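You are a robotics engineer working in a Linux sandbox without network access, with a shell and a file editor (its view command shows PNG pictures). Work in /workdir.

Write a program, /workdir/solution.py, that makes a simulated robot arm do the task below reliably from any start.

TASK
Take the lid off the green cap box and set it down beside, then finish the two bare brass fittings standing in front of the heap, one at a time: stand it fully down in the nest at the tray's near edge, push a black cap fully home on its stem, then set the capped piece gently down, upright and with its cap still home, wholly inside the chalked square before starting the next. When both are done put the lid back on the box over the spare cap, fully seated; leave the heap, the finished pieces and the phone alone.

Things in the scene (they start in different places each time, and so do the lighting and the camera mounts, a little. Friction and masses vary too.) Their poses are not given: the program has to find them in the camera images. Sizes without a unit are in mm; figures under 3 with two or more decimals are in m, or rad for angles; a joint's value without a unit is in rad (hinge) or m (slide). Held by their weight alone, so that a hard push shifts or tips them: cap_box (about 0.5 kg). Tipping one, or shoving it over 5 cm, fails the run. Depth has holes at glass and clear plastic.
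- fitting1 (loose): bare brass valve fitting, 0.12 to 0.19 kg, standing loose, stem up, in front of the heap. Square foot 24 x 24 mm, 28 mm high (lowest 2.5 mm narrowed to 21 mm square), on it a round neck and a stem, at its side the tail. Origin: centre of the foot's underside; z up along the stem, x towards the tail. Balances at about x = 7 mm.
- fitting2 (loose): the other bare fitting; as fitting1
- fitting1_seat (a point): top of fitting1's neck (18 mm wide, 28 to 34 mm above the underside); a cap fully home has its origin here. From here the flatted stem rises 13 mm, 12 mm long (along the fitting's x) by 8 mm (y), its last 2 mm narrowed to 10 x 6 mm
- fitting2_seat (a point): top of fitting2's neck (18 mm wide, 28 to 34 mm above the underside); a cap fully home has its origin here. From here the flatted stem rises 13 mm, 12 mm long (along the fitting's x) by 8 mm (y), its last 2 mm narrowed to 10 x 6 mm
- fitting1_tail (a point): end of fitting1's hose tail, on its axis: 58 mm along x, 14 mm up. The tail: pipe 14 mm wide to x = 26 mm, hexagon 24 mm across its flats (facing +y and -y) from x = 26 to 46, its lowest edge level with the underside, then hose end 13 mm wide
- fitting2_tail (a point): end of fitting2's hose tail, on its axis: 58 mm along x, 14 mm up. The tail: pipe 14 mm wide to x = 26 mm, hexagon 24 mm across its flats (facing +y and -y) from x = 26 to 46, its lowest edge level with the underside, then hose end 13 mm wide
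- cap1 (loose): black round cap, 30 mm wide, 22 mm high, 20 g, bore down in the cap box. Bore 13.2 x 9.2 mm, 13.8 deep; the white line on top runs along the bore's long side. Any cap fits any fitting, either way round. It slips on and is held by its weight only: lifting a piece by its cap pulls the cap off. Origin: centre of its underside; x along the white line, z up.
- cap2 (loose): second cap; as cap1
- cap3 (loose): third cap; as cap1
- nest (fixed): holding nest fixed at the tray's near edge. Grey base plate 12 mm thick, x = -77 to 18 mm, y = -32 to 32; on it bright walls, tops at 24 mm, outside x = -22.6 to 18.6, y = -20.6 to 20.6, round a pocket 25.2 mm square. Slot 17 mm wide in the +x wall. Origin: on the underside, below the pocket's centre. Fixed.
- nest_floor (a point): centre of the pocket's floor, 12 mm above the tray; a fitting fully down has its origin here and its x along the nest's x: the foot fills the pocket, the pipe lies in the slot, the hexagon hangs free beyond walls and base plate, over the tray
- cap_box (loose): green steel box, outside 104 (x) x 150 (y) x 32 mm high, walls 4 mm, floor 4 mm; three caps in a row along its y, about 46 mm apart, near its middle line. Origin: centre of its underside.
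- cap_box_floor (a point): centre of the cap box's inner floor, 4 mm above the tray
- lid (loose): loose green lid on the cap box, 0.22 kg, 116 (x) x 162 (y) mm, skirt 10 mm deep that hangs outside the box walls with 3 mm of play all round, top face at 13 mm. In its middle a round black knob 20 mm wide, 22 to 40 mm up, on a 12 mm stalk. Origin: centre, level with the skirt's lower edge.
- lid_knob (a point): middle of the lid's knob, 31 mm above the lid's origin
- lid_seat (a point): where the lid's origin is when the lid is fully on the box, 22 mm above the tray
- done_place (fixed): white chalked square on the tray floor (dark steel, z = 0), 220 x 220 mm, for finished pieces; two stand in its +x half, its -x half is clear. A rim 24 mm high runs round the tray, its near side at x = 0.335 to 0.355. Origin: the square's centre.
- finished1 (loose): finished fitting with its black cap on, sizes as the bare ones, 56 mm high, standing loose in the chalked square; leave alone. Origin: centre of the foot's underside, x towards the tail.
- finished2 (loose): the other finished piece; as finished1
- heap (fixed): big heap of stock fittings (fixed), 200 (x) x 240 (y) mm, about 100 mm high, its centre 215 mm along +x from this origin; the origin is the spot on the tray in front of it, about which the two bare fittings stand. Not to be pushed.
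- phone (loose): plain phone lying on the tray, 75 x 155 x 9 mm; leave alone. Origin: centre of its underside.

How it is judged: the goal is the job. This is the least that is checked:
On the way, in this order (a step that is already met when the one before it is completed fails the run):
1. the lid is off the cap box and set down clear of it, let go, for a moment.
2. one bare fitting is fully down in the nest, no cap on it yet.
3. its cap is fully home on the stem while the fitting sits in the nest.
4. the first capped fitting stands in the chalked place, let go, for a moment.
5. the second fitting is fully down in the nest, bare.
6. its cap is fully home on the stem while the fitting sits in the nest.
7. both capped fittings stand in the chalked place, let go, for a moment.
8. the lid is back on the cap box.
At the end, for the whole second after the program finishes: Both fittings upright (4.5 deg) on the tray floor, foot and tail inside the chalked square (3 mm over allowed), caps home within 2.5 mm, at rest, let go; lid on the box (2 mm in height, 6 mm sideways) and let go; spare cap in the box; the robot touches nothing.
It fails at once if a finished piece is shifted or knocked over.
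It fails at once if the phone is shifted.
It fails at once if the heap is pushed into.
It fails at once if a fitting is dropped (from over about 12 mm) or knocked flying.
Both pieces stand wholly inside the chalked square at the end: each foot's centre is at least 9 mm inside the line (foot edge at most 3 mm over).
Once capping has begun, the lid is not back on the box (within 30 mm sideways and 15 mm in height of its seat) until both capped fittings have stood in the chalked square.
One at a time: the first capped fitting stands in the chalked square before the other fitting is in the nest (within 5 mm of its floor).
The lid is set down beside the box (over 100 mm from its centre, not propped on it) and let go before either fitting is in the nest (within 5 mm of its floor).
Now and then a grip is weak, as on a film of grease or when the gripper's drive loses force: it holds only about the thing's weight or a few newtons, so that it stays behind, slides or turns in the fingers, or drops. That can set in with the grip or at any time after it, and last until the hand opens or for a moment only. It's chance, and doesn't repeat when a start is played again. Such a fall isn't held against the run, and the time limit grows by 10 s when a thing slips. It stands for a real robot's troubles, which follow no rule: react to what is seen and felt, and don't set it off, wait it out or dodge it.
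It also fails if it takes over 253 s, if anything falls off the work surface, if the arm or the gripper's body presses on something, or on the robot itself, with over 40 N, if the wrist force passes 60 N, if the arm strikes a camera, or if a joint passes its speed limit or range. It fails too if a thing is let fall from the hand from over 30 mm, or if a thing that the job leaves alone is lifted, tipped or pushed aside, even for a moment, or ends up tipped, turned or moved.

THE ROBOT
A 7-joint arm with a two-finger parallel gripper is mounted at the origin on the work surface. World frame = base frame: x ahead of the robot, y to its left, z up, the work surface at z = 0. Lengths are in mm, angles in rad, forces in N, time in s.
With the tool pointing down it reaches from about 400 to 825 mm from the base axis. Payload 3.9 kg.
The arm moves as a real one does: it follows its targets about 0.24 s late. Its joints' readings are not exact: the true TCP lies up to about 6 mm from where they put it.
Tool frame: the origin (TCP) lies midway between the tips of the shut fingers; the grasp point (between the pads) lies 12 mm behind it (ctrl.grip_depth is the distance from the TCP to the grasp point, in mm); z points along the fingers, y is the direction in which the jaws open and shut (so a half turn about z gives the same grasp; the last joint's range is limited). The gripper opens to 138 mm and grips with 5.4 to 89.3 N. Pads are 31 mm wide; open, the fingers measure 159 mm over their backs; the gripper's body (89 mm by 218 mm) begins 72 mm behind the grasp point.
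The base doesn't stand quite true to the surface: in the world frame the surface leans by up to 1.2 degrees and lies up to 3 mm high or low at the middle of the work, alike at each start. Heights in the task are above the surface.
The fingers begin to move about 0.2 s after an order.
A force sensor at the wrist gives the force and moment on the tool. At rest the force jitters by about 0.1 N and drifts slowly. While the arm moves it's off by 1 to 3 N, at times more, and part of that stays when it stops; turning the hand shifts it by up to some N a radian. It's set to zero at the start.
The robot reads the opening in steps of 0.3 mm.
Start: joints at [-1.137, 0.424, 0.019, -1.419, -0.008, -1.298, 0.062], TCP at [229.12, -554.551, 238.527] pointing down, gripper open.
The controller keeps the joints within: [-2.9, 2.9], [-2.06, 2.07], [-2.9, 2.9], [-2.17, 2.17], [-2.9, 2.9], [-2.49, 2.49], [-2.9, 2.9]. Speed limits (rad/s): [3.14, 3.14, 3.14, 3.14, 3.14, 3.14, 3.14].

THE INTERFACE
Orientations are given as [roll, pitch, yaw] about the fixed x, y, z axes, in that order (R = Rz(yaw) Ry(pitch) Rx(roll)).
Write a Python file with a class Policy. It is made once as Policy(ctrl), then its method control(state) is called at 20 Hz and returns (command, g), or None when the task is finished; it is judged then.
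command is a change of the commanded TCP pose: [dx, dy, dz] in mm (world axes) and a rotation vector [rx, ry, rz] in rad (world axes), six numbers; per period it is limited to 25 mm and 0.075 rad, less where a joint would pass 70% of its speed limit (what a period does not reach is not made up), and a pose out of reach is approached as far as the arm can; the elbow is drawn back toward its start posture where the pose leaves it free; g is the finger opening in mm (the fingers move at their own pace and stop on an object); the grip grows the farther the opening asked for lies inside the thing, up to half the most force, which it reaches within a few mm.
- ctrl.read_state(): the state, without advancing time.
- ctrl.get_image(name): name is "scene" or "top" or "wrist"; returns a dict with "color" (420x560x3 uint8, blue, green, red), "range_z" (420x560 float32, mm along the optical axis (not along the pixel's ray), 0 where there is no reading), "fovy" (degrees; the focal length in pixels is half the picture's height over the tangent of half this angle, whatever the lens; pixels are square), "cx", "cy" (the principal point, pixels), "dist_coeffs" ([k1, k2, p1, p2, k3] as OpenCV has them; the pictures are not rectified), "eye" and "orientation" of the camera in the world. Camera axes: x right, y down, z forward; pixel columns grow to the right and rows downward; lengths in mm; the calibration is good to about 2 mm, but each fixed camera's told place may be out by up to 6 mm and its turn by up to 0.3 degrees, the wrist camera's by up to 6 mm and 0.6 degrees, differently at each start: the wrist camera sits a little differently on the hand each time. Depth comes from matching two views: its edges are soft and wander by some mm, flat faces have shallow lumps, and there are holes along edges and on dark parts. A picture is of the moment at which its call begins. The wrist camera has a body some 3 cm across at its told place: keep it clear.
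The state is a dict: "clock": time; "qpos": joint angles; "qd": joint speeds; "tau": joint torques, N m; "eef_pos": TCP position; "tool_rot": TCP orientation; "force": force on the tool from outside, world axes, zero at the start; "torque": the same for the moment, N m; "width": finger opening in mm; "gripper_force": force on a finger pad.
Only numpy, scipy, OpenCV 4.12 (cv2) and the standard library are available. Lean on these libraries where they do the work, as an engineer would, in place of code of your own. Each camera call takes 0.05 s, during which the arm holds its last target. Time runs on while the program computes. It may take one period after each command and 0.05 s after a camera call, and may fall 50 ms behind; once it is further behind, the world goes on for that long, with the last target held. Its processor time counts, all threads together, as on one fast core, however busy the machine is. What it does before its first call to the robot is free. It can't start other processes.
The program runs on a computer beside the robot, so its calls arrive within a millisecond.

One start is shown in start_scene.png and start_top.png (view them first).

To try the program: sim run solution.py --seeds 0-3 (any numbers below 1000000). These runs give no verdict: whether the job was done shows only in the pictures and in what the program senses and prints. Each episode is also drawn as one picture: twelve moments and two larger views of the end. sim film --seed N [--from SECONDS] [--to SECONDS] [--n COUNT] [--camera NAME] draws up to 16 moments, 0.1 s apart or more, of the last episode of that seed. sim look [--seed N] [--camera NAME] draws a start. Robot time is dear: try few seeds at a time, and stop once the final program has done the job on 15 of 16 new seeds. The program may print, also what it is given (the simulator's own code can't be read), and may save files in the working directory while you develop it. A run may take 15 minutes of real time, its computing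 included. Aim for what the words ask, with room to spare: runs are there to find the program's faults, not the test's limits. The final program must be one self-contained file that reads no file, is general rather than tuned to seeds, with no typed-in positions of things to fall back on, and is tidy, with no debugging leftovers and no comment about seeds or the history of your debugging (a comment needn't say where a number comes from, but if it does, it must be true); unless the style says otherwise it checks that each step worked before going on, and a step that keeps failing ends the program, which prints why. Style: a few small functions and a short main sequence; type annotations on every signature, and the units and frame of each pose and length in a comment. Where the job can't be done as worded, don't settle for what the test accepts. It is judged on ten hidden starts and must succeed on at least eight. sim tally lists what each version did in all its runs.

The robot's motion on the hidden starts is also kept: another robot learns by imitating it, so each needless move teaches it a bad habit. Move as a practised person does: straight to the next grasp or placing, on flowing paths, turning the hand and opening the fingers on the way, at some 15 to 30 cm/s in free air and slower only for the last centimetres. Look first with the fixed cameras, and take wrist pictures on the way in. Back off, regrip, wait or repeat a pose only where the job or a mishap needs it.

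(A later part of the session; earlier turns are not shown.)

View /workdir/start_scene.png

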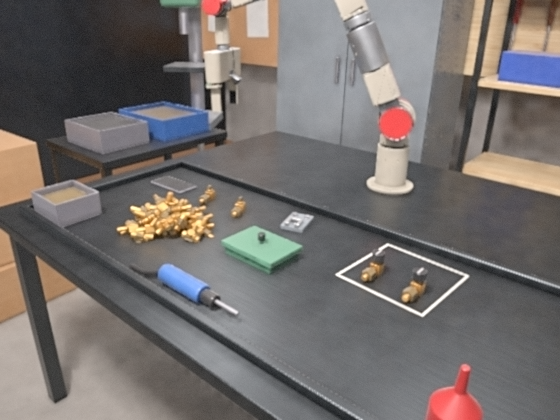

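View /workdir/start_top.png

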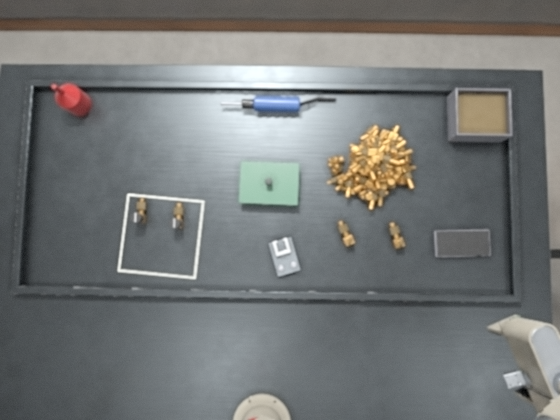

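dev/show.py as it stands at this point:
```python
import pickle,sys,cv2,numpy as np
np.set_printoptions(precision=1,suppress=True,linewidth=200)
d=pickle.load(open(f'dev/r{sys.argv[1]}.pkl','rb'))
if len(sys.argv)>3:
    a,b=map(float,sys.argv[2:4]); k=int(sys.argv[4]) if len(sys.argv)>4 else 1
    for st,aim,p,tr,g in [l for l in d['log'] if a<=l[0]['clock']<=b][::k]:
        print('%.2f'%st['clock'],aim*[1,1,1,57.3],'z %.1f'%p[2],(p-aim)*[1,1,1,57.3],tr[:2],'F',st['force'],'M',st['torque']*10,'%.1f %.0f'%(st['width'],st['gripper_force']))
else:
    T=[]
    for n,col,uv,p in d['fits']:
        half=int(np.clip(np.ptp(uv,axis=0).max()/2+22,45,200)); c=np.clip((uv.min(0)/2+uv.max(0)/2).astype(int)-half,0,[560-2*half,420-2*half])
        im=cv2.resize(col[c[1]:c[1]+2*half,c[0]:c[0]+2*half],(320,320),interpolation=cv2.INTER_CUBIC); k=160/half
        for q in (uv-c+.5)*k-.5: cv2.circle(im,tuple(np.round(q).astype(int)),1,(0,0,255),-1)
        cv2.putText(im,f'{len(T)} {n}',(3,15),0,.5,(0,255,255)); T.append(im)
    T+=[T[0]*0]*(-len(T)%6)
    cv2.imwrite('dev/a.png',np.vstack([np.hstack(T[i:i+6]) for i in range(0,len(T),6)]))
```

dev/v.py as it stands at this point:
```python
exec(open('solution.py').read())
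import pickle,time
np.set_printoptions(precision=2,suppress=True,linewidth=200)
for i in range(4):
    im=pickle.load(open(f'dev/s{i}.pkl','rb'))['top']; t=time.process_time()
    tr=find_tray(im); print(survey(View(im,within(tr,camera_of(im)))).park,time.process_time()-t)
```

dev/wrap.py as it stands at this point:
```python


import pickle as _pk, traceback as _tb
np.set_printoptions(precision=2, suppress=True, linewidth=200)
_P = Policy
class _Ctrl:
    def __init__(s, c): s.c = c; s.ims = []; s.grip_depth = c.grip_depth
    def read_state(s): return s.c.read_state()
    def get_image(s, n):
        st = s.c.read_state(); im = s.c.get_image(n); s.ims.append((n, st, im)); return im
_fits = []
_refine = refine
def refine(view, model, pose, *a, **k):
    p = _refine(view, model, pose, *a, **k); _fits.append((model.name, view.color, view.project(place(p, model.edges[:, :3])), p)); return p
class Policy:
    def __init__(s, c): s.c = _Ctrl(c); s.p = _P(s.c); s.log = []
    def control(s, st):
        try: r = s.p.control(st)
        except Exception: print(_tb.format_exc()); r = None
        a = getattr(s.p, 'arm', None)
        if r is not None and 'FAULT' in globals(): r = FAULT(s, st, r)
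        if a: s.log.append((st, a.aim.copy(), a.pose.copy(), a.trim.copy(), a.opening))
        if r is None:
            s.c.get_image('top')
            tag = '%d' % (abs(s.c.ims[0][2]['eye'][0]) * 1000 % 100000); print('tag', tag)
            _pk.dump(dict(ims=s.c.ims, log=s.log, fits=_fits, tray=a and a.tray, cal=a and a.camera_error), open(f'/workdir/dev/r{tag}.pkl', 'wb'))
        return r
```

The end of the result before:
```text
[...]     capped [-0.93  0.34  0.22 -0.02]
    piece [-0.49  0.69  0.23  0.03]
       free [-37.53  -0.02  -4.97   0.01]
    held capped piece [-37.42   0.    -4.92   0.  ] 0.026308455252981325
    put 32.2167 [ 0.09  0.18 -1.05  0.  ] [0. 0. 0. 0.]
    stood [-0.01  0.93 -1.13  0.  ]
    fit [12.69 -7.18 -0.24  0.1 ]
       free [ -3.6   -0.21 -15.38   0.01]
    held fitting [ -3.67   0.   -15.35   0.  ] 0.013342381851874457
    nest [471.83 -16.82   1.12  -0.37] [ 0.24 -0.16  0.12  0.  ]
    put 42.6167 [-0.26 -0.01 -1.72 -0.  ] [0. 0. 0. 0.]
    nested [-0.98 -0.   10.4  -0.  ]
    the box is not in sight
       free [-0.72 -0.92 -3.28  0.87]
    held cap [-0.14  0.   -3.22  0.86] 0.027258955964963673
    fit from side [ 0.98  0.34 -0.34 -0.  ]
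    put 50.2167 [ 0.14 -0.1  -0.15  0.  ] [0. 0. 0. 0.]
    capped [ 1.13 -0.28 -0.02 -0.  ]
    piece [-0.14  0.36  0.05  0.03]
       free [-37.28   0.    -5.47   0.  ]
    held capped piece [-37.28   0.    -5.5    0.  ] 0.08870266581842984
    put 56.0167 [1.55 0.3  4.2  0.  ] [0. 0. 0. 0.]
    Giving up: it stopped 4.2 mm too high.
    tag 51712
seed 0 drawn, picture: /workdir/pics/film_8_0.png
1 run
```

```bash
cd /workdir; python3 dev/show.py 51712; python3 dev/show.py 51712 50 56.2 2
```

View /workdir/dev/a.png

```text
50.02 [471.  -16.6  46.7 -70.7] z 49.5 [ 0.1 -0.1  2.8 -0. ] [0. 0.] F [ 0.3  0.  -0.7] M [0.3 0.1 0.1] 29.1 45
50.12 [471.  -16.6  45.7 -70.7] z 48.7 [ 0.  -0.1  3.  -0. ] [0. 0.] F [0.3 0.3 1.3] M [0.5 0.4 0.1] 29.1 45
50.22 [471.  -16.6  48.6 -70.7] z 48.6 [ 0.1 -0.1  0.   0. ] [0. 0.] F [-1.3  0.9  9.4] M [1.5 2.6 0. ] 29.1 45
50.32 [471.  -16.6  48.6 -70.7] z 48.5 [ 0.2 -0.1 -0.1  0. ] [0. 0.] F [-2.3  1.3 14.5] M [ 2.2  5.5 -0.1] 29.1 45
50.42 [471.  -16.6  48.6 -70.7] z 48.5 [ 0.2 -0.1 -0.1  0. ] [0. 0.] F [-2.4  1.2 14.2] M [ 2.1  5.3 -0.1] 29.1 45
50.52 [471.  -16.6  49.8 -70.7] z 47.6 [ 1.4 -0.2 -2.3  0. ] [0. 0.] F [-0.4  0.  -1.3] M [ 0.3  0.3 -0. ] 42.6 0
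50.67 [471.  -16.6  62.1 -70.7] z 47.8 [  0.4  -0.2 -14.3   0. ] [0. 0.] F [-0.1  0.6  0.9] M [0.2 0.3 0. ] 46.9 0
50.77 [471.  -16.6  74.3 -70.6] z 47.8 [ -1.   -0.2 -26.5  -0.1] [0. 0.] F [ 0.5  0.  -0.5] M [ 0.1 -0.2  0. ] 46.9 0
50.87 [471.8 -16.9  75.6 -69.5] z 52.1 [ -7.1   0.3 -23.5  -1.2] [0. 0.] F [-1.3  1.2 -1.9] M [0.  0.3 0. ] 44.4 0
50.97 [474.3 -17.9  75.7 -66. ] z 61.9 [ -9.4   2.  -13.8  -4.6] [0. 0.] F [-0.2  1.  -0.8] M [ 0.7 -0.   0.1] 44.1 0
51.07 [478.6 -19.6  76.  -60.1] z 69.2 [-7.7  2.8 -6.7 -9.7] [0. 0.] F [ 1.   0.1 -0.8] M [ 0.2 -1.3 -0. ] 44.1 0
51.17 [483.6 -21.5  76.2 -53.2] z 72.6 [-11.    4.3  -3.6 -14.2] [0. 0.] F [-0.3  0.5 -0.6] M [ 0.4  0.5 -0. ] 44.1 0
51.27 [488.6 -23.5  76.5 -46.1] z 73.9 [-13.9   5.3  -2.6 -17. ] [0. 0.] F [-0.1  0.5 -0.1] M [0.4 0.5 0. ] 44.1 0
51.37 [493.7 -25.5  76.8 -39.1] z 75.1 [-14.8   5.7  -1.7 -18.4] [0. 0.] F [ 0.3 -0.4 -0.8] M [0.5 0.3 0.1] 44.1 0
51.47 [498.6 -27.5  77.1 -32.2] z 76.5 [-14.9   5.9  -0.6 -19. ] [0. 0.] F [-0.   0.6 -0.4] M [0.4 0.4 0.1] 44.1 0
51.57 [502.9 -29.1  77.3 -26.2] z 78.2 [-13.8   5.7   0.9 -18.1] [0. 0.] F [-0.1  0.8 -0.9] M [0.3 0.3 0.1] 44.1 0
51.67 [505.4 -30.1  77.5 -22.7] z 79.6 [-11.    4.7   2.1 -14.8] [0. 0.] F [-1.3  0.5 -1.4] M [0.1 0.2 0. ] 44.1 0
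51.77 [506.2 -30.4  77.4 -21.7] z 80.1 [-7.3  3.2  2.7 -9.7] [0. 0.] F [-0.9 -0.1 -0.7] M [0.3 0.3 0.2] 44.1 0
51.92 [506.3 -30.5  75.9 -21.6] z 80.5 [-2.8  1.3  4.6 -3.3] [0. 0.] F [-1.3 -0.1 -1.2] M [0.2 0.4 0.1] 44.1 0
52.02 [506.3 -30.5  70.8 -21.6] z 80.4 [-1.4  0.8  9.7 -1.3] [0. 0.] F [-0.9 -0.5 -0.4] M [0.2 0.5 0.1] 44.1 0
52.12 [506.3 -30.5  62.2 -21.6] z 78.8 [-0.8  0.6 16.6 -0.5] [0. 0.] F [-1.1 -0.2 -0.7] M [0.2 0.4 0.1] 44.1 0
52.22 [506.3 -30.5  52.1 -21.6] z 74.6 [-0.6  0.9 22.5 -0. ] [0. 0.] F [-0.9 -0.1 -0.6] M [-0.2  0.5  0. ] 44.1 0
52.32 [506.3 -30.5  41.9 -21.6] z 68.7 [ 1.7  1.2 26.8  0.2] [0. 0.] F [-1.5 -0.4 -0.5] M [0.5 0.6 0.2] 44.1 0
52.42 [506.3 -30.5  31.9 -21.6] z 60.8 [ 6.4  0.3 28.9  0.2] [0. 0.] F [-0.4 -0.9  0.7] M [ 0.3 -0.1  0.1] 44.1 0
52.52 [506.3 -30.5  23.3 -21.6] z 50.4 [ 3.9 -0.  27.1  0.1] [0. 0.] F [-1.2 -0.6 -0.9] M [0.3 0.7 0.1] 44.1 0
52.62 [506.3 -30.5  18.2 -21.6] z 39.9 [ 0.6 -0.2 21.7  0.1] [0. 0.] F [-0.8  0.1 -0.6] M [ 0.2  0.7 -0.1] 44.1 0
52.72 [506.3 -30.5  16.6 -21.6] z 30.6 [-0.  -0.1 14.   0.1] [0. 0.] F [-0.7  0.8 -1.2] M [0.3 0.3 0.2] 44.1 0
52.82 [506.3 -30.5  16.5 -21.6] z 23.8 [-0.1  0.   7.3  0. ] [0. 0.] F [-0.4 -0.2 -1.1] M [0.4 0.4 0.2] 44.1 0
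52.92 [506.3 -30.5  16.5 -21.6] z 19.9 [-0.1  0.1  3.4  0. ] [0. 0.] F [-0.8 -0.5 -0.7] M [0.4 0.3 0.1] 44.1 0
53.02 [506.3 -30.5  16.5 -21.6] z 18.1 [0.  0.1 1.5 0. ] [0. 0.] F [-0.7  0.1 -0.8] M [0.4 0.3 0. ] 44.1 0
53.12 [506.3 -30.5  16.5 -21.6] z 17.3 [0.1 0.  0.7 0. ] [0. 0.] F [-0.9  0.1 -0.4] M [0.5 0.4 0.2] 44.1 0
53.22 [506.3 -30.5  16.5 -21.6] z 16.8 [-0.2  0.   0.3  0. ] [0. 0.] F [-0.5 -0.2 -0.5] M [0.4 0.3 0. ] 38.0 0
53.32 [506.3 -30.5  16.7 -21.6] z 16.6 [-0.5  0.  -0.1  0. ] [0. 0.] F [-0.6  0.2  0.5] M [0.8 0.4 0. ] 23.7 45
53.42 [506.3 -30.5  18.8 -21.6] z 16.6 [-0.4 -0.  -2.3  0. ] [0. 0.] F [-0.5  0.3  2. ] M [ 0.8  0.4 -0.1] 23.7 45
53.52 [506.3 -30.5  24.7 -21.6] z 16.6 [-0.4 -0.  -8.1  0. ] [0. 0.] F [-0.3  0.1  2.2] M [0.6 0.4 0.1] 23.7 45
53.62 [506.3 -30.5  32.4 -21.6] z 16.6 [ -0.4   0.  -15.8   0. ] [0. 0.] F [-0.3 -0.   1.5] M [0.1 0.4 0.1] 23.7 45
53.72 [506.2 -30.2  38.3 -21.6] z 17.4 [ -1.2  -0.6 -20.9  -0.5] [0. 0.] F [ 2.9 -0.5 -4.6] M [-1.9 -7.7 -0.1] 23.7 45
53.82 [505.9 -26.1  40.2 -21.3] z 23.7 [ -0.9  -4.6 -16.5  -0.6] [0. 0.] F [ 1.5 -1.2 -2.7] M [-2.  -6.2 -0.3] 23.7 45
53.92 [504.9 -12.7  39.4 -20.3] z 30.1 [ -2.4 -17.2  -9.3  -1.5] [0. 0.] F [-1.4  0.  -2.7] M [ 0.1  0.4 -0. ] 23.7 45
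54.02 [503.3   9.9  37.9 -18.6] z 34.9 [ -1.9 -37.4  -3.   -2.8] [0. 0.] F [-1.3 -1.  -1.3] M [-0.9  0.4  0.1] 23.7 45
54.12 [501.3  36.3  36.1 -16.7] z 37.3 [  2.4 -55.1   1.1  -4.1] [0. 0.] F [-0.2 -2.5 -1.2] M [-0.8  0.   0.1] 23.7 45
54.22 [499.3  63.   34.4 -14.7] z 38.6 [  7.  -66.5   4.3  -5.1] [0. 0.] F [-0.3 -1.6 -2.1] M [-1.  -0.2  0.1] 23.7 45
54.32 [497.3  89.7  32.6 -12.8] z 38.8 [  9.7 -71.5   6.2  -5.6] [0. 0.] F [-0.3 -1.4 -2.7] M [-0.3  0.2  0.2] 23.7 45
54.42 [495.3 116.4  30.8 -10.8] z 39.1 [ 12.4 -72.9   8.3  -5.7] [0. 0.] F [ 0.8  0.1 -1.9] M [ 0.1 -0.5  0. ] 23.7 45
54.52 [493.4 143.1  29.   -8.8] z 39.3 [ 12.9 -73.4  10.3  -5.8] [0. 0.] F [-1.5  0.6 -2.8] M [ 0.2 -0.   0.1] 23.7 45
54.62 [491.4 169.8  27.2  -6.9] z 37.6 [ 10.8 -74.   10.3  -5.8] [0. 0.] F [ 0.3 -1.1 -1.9] M [0.2 0.1 0.1] 23.7 45
54.72 [489.4 196.5  25.5  -4.9] z 34.7 [  6.9 -75.2   9.3  -5.8] [0. 0.] F [-2.3  0.4 -1.8] M [0.2 0.4 0.1] 23.7 45
54.82 [487.4 223.   23.7  -3. ] z 32.9 [  6.2 -75.6   9.2  -5.8] [0. 0.] F [-0.6 -1.2 -2.9] M [0.1 0.  0.1] 23.7 45
54.92 [485.8 245.6  22.2  -1.3] z 31.3 [  7.3 -70.9   9.1  -5.5] [0. 0.] F [-0.3 -1.8 -2.9] M [0.3 0.2 0.2] 23.7 45
55.02 [484.8 258.9  21.3  -0.3] z 29.6 [  7.2 -57.3   8.3  -4.5] [0. 0.] F [-1.9 -0.3 -2.9] M [0.5 0.2 0.1] 23.7 45
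55.12 [484.5 263.   21.   -0. ] z 28.1 [  5.7 -36.9   7.   -3. ] [0. 0.] F [-0.7 -0.8 -2.3] M [0.9 0.1 0.2] 23.7 45
55.22 [484.3 263.3  20.7   0. ] z 26.6 [  3.  -17.3   5.9  -1.4] [0. 0.] F [ 0.4  0.4 -2.5] M [ 1.  -0.1  0.1] 23.7 45
55.37 [483.8 263.3  17.6  -0. ] z 23.8 [ 0.1 -1.7  6.1 -0.2] [0. 0.] F [-0.2 -0.  -2. ] M [ 0.8 -0.1 -0. ] 23.7 45
55.47 [483.7 263.3  11.9  -0. ] z 22.0 [ 0.9 -1.7 10.1 -0.2] [0. 0.] F [-1.   0.4 -1.8] M [ 1.   0.3 -0.1] 23.7 45
55.57 [483.7 263.3   8.8  -0. ] z 19.3 [ 1.7 -4.1 10.5 -0.3] [0. 0.] F [ 0.1 -1.5 -2.9] M [-0.9 -0.7  0.2] 23.7 45
55.67 [483.7 263.3   8.5  -0. ] z 15.5 [ 1.  -3.   7.  -0.2] [0. 0.] F [-1.3 -0.8 -2.1] M [ 0.4  0.2 -0. ] 23.7 45
55.77 [483.7 263.3   8.5  -0. ] z 12.2 [ 2.  -0.5  3.7 -0.1] [0. 0.] F [-0.8  0.1 -2.7] M [ 0.6 -0.3  0.2] 23.7 45
55.87 [483.7 263.3   8.1  -0. ] z 10.4 [ 1.6 -0.1  2.3 -0. ] [0. 0.] F [-1.6 -0.1 -2.5] M [0.2 0.3 0.1] 23.7 45
55.97 [483.7 263.3   6.9  -0. ] z 9.8 [1.5 0.3 2.9 0.1] [0. 0.] F [-1.3 -0.5  0.1] M [-0.1  0.7  0.3] 23.7 45
```

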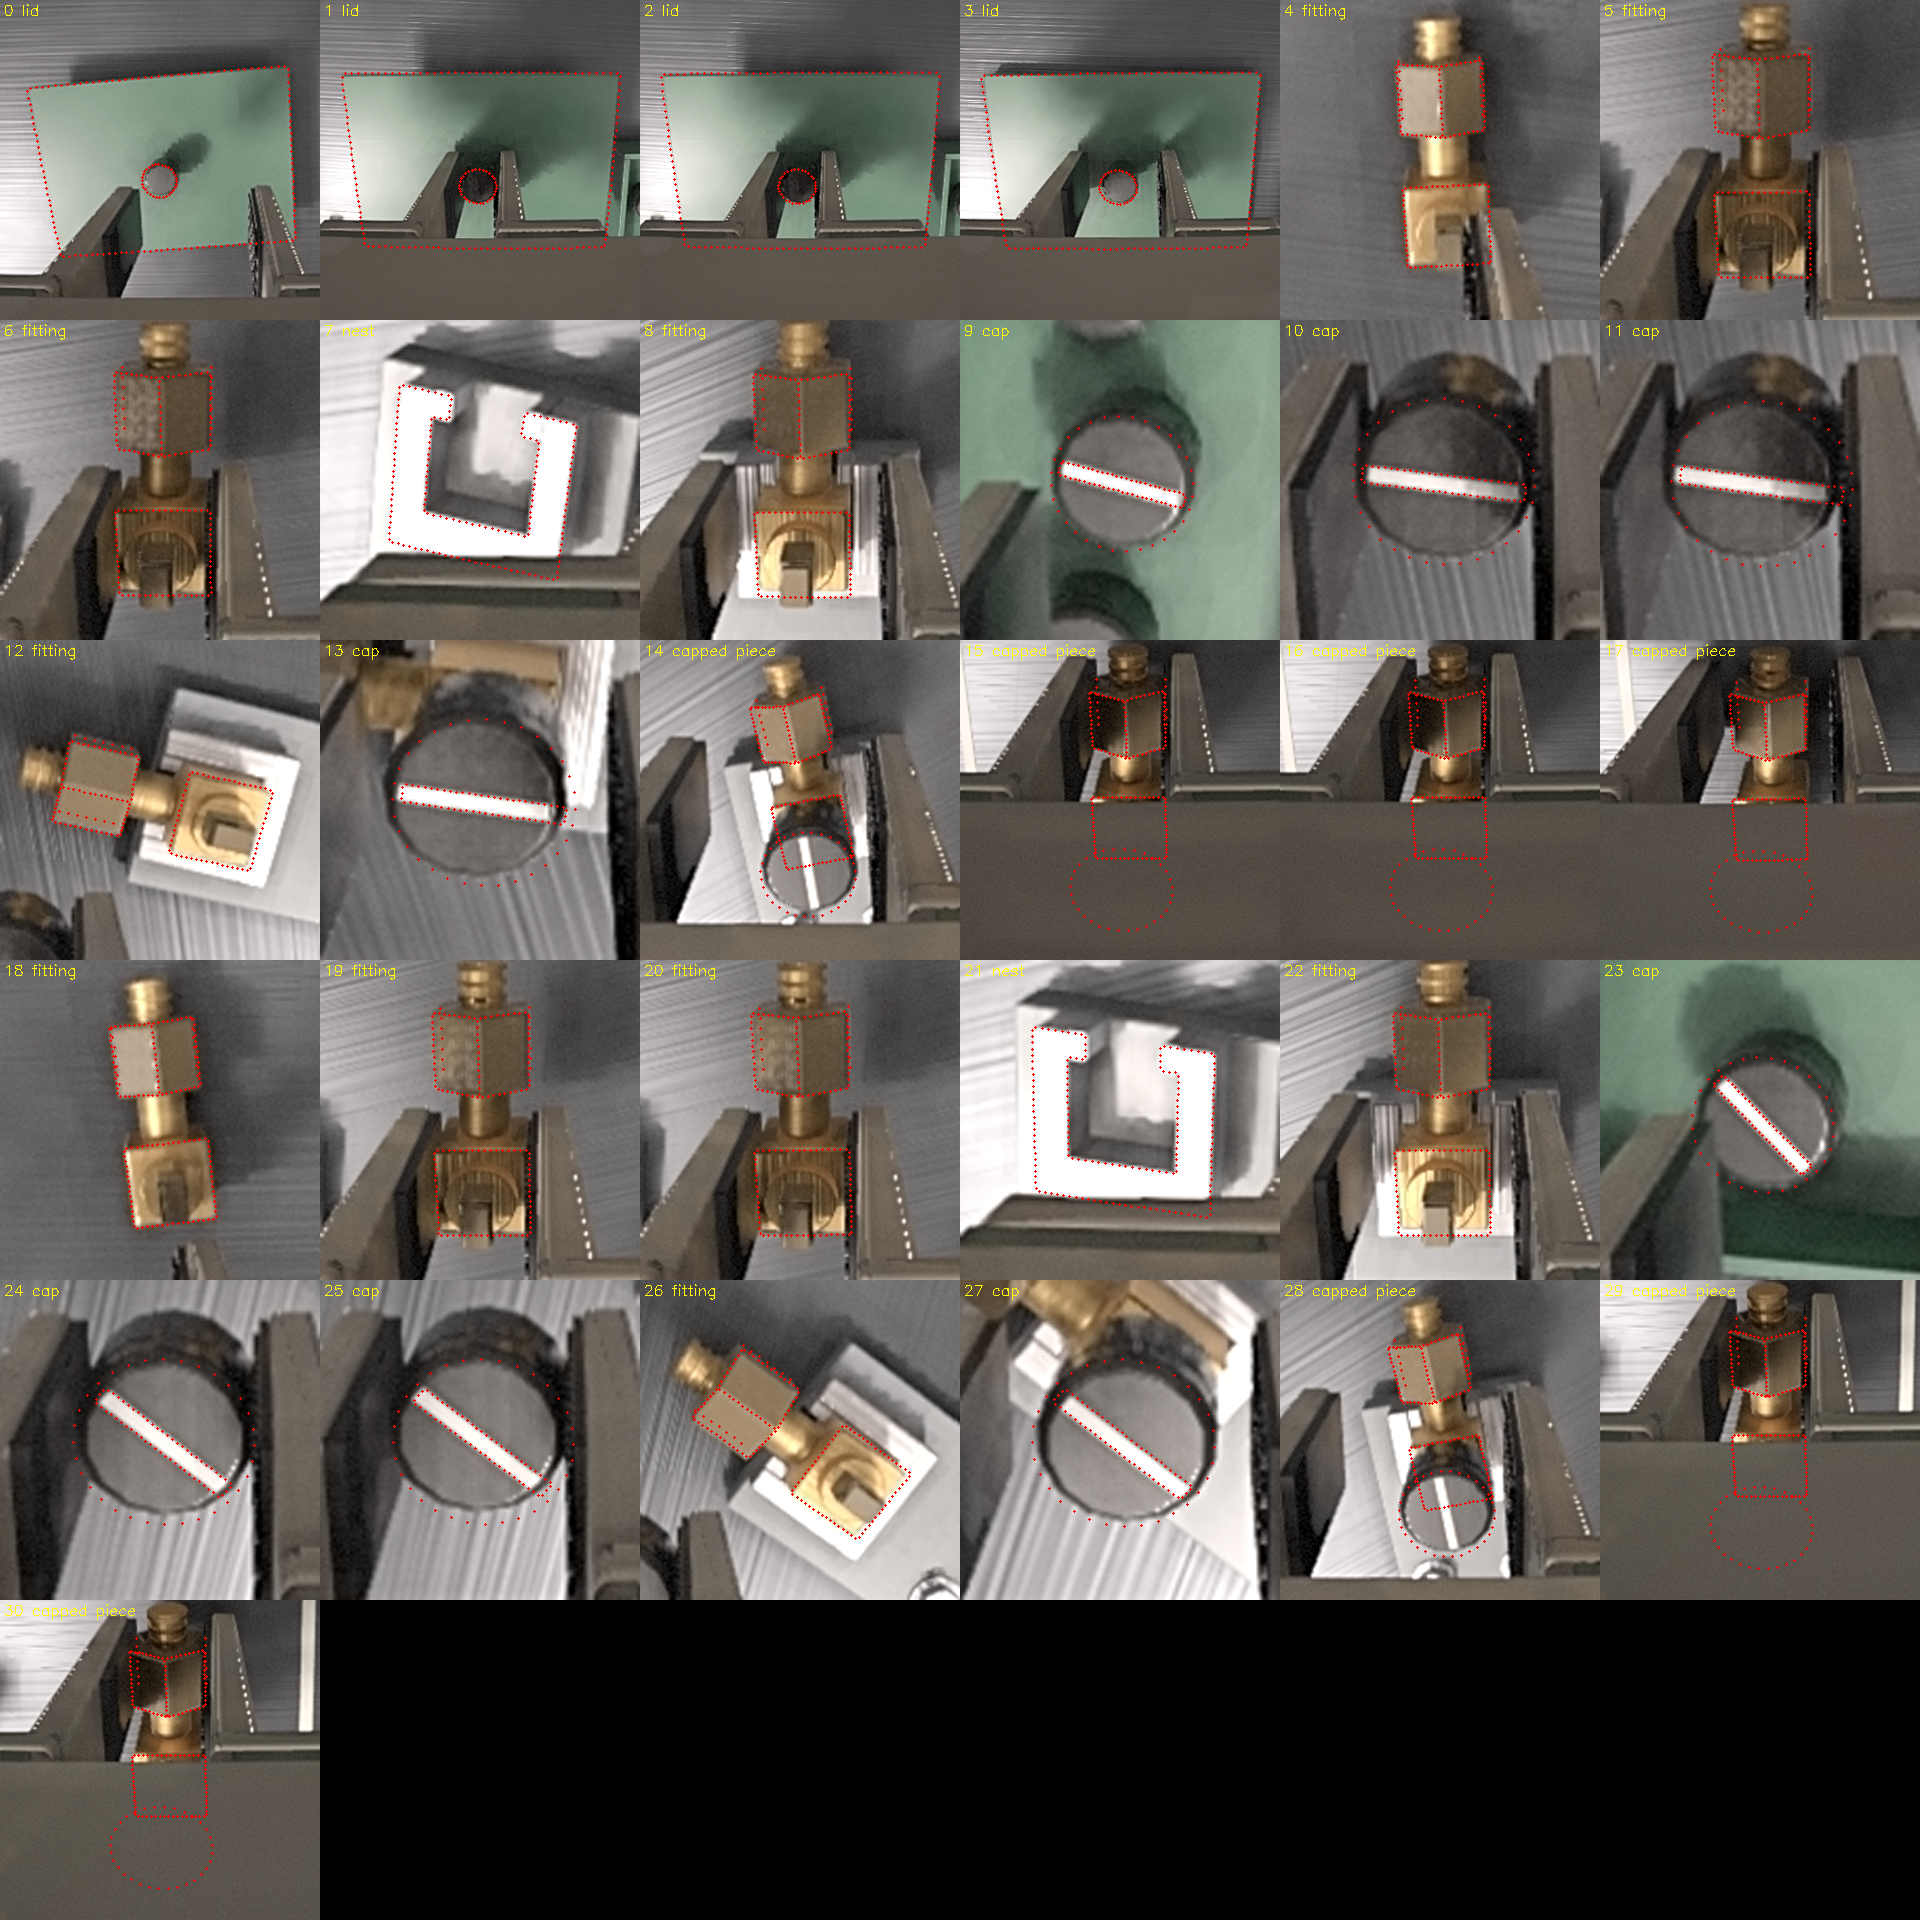

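```bash
cd /workdir; cat > dev/lib.py <<'E'
exec(open('solution.py').read())
import pickle,time,sys,dataclasses
np.set_printoptions(precision=2,suppress=True,linewidth=200)
def load(tag): return pickle.load(open(f'dev/r{tag}.pkl','rb'))
def views(d):
    out=[]
    for n,st,im in d['ims']:
        if n!='wrist': continue
        hand=(Rotation.from_euler('xyz',st['tool_rot']).as_matrix()@DOWN,st['eef_pos']); c=d['cal']
        m=within((turn(c[3]),c[:3]),within(hand,camera_of(im))); ax,o=within(d['tray'],hand)
        out.append((st,View(im,(ax@m[0],ax@m[1]+o)),View(im,m),np.r_[o,np.arctan2(ax[1,0],ax[0,0])],im))
    return out
E
cat > dev/v.py <<'E'
exec(open('dev/lib.py').read())
d=load(51712); V=views(d)
def level(v,p):
    w=place(p*[1,1,0,1],grid(np.arange(-20,200,8),np.arange(-170,170,8),0)).reshape(-1,3); z=v.heights(w)
    T=np.c_[w[:,:2]-p[:2],np.ones(len(z))]; m=abs(z)<7
    for l in(3,2,1.5): pl=np.linalg.lstsq(T[m],z[m],rcond=None)[0]; m=abs(T@pl-z)<l
    R=Rotation.from_rotvec([-pl[1],pl[0],0]).as_matrix(); v.rotation=R@v.rotation; v.eye=R@(v.eye-p[:3])+p[:3]
    return pl*[57.3,57.3,1],m.mean()
nest=np.array([471.6,-16.7,0,-.37])
for i,(st,v,h,p,im) in enumerate(V):
    r=[]
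    for k in range(2):
        if k: l=level(v,p)
        if distance(p,nest)<125:
            for M,g in((NEST,nest),(FITTING,shifted(nest,z=11.5))):
                try: r.append((k,M.name,refine(v,M,g)*[1,1,1,57.3]))
                except Mishap: pass
    print(i,round(st['clock'],1),p,l)
    for x in r: print('      ',*x)
for i,(st,v,h,p,im) in enumerate(V):
    if abs(p[0]-655)<40 and abs(abs(p[3])-1.57)<.3: print('box',refine(v,BOX,np.array([655.3,35.9,0,.075]),(5,5,0,.06))*[1,1,1,57.3])
    if abs(st['width']-29.1)<1:
        g=np.array([0,0,-3,0.]); g[3]=line_yaw(h,g)
        for nm,e in (('line',oblong(13,1.5,22,.7)),('r13',ring(13,22)),('r13.5',ring(13.5,22)),('r14',ring(14,22)),('r15',ring(15,20.5)),('all',np.vstack([oblong(13,1.5,22,1),ring(13,22),ring(15,20.5)]))):
            print(nm,refine(h,dataclasses.replace(CAP,edges=e),g,(2,2,0,.07*(nm in('line','all')))))
E
python3 dev/v.py
```

```text
0 1.8 [ 432.07 -290.9   180.41   -0.62] (array([0.24, 0.65, 0.88]), np.float64(0.7865448504983389))
1 2.7 [ 549.07 -127.15  140.84   -0.28] (array([0.  , 0.73, 0.29]), np.float64(0.7026578073089701))
2 3.4 [653.84  11.32 110.53   0.01] (array([-0.25,  0.75, -0.18]), np.float64(0.6744186046511628))
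3 6.4 [695.33 212.88  67.23   0.06] (array([-0.37,  0.72, -0.73]), np.float64(0.5772425249169435))
4 9.1 [700.46 225.95  18.38   0.05] (array([-0.35,  0.73, -1.01]), np.float64(0.5257475083056479))
5 11.7 [ 491.05 -205.35   83.2     0.15] (array([-0.15,  0.61,  0.19]), np.float64(0.729235880398671))
6 14.4 [ 482.36 -112.     46.7    -0.14] (array([-0.05,  0.65, -0.02]), np.float64(0.6802325581395349))
       0 nest [471.6 -16.7   1.  -21.2]
       1 nest [471.67 -16.96  -0.23 -21.84]
7 17.8 [475.98 -19.23  25.65  -0.37] (array([ 0.01,  0.65, -0.15]), np.float64(0.6121262458471761))
       0 nest [471.43 -16.95  -0.3  -21.18]
       0 fitting [470.6  -16.55  11.37 -21.96]
       1 nest [471.5  -16.97  -0.23 -21.22]
       1 fitting [470.68 -16.47  11.46 -22.03]
8 19.4 [636.58  29.86  73.38  -1.4 ] (array([ 0.41,  0.44, -0.49]), np.float64(0.6353820598006644))
9 22.5 [530.87   0.05  71.61  -1.71] (array([ 0.48,  0.25, -0.13]), np.float64(0.6270764119601329))
       0 nest [472.16 -16.65  -0.49 -22.01]
       0 fitting [472.44 -16.33  11.19 -21.61]
       1 nest [471.75 -16.86   0.16 -22.11]
       1 fitting [472.05 -16.49  11.56 -21.32]
10 25.4 [471.14 -15.67  47.3   -1.82] (array([0.48, 0.18, 0.01]), np.float64(0.6212624584717608))
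       0 nest [471.73 -17.21  -0.49 -22.27]
       0 fitting [471.87 -16.79  11.97 -21.11]
       1 nest [471.23 -17.34  -0.3  -21.99]
       1 fitting [471.83 -16.72  11.57 -20.86]
11 27.1 [500.73 -29.32  77.25  -0.55] (array([0.48, 0.75, 0.04]), np.float64(0.6378737541528239))
       0 fitting [469.83 -17.5   11.77 -19.74]
       1 fitting [470.51 -15.95  11.56 -23.11]
12 30.9 [486.45 335.53  25.69  -0.02] (array([-0.36,  0.64, -0.63]), np.float64(0.6403654485049833))
13 32.5 [483.21 352.93   2.7   -0.  ] (array([-0.39,  0.64, -0.75]), np.float64(0.5390365448504983))
14 36.2 [ 449.35 -335.32   84.07   -0.  ] (array([-0.05,  0.61,  0.37]), np.float64(0.7508305647840532))
15 39.4 [ 476.82 -115.17   51.95   -0.23] (array([-0.06,  0.65,  0.1 ]), np.float64(0.6901993355481728))
       0 nest [471.93 -16.83   1.04 -21.24]
       1 nest [471.97 -17.03  -0.18 -22.01]
16 42.9 [478.42 -18.28  26.38  -0.37] (array([ 0.03,  0.65, -0.15]), np.float64(0.6096345514950167))
       0 nest [472.08 -16.9    0.23 -20.63]
       0 fitting [470.95 -16.49  11.52 -21.69]
       1 nest [472.04 -16.9    0.31 -20.68]
       1 fitting [470.65 -17.29  11.56 -20.35]
17 44.5 [634.62  71.02  73.09  -1.39] (array([ 0.41,  0.41, -0.58]), np.float64(0.5647840531561462))
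18 47.7 [528.92  10.03  72.99  -1.32] (array([0.5 , 0.94, 0.84]), np.float64(0.5913621262458472))
       0 nest [472.19 -16.2   -0.91 -22.33]
       0 fitting [471.94 -16.48  11.19 -21.82]
       1 nest [471.7  -16.99   0.12 -22.16]
       1 fitting [471.69 -16.96  12.02 -22.22]
19 50.5 [472.37 -16.76  47.57  -1.23] (array([ 0.37,  0.44, -0.02]), np.float64(0.6154485049833887))
       0 fitting [471.26 -17.18  11.79 -20.42]
       1 fitting [471.15 -17.23  11.58 -20.62]
20 51.8 [498.87 -27.28  80.11  -0.55] (array([0.49, 0.74, 0.08]), np.float64(0.6403654485049833))
       0 fitting [470.52 -17.49  11.76 -18.8 ]
       1 fitting [470.75 -16.24  11.66 -22.68]
21 55.2 [487.34 246.    26.64  -0.02] (array([-0.31,  0.66, -0.46]), np.float64(0.5980066445182725))
box [655.88  34.44  -0.78   4.15]
line [ 0.64  0.93 -2.92  1.42]
r13 [ 0.37 -0.49 -3.01  1.4 ]
r13.5 [ 0.42  0.25 -3.    1.4 ]
r14 [ 1.93 -1.65 -3.01  1.4 ]
r15 [ 1.51  0.11 -3.01  1.4 ]
all [ 0.44 -0.18 -3.    1.42]
box [655.75  34.66  -0.73   4.3 ]
line [-0.37 -0.38 -3.3   0.84]
r13 [-0.29 -0.11 -3.26  0.87]
r13.5 [ 0.34 -1.21 -3.28  0.87]
r14 [-0.12 -2.05 -3.29  0.87]
r15 [-0.41 -2.85 -3.27  0.87]
all [-0.12 -0.18 -3.27  0.85]
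```

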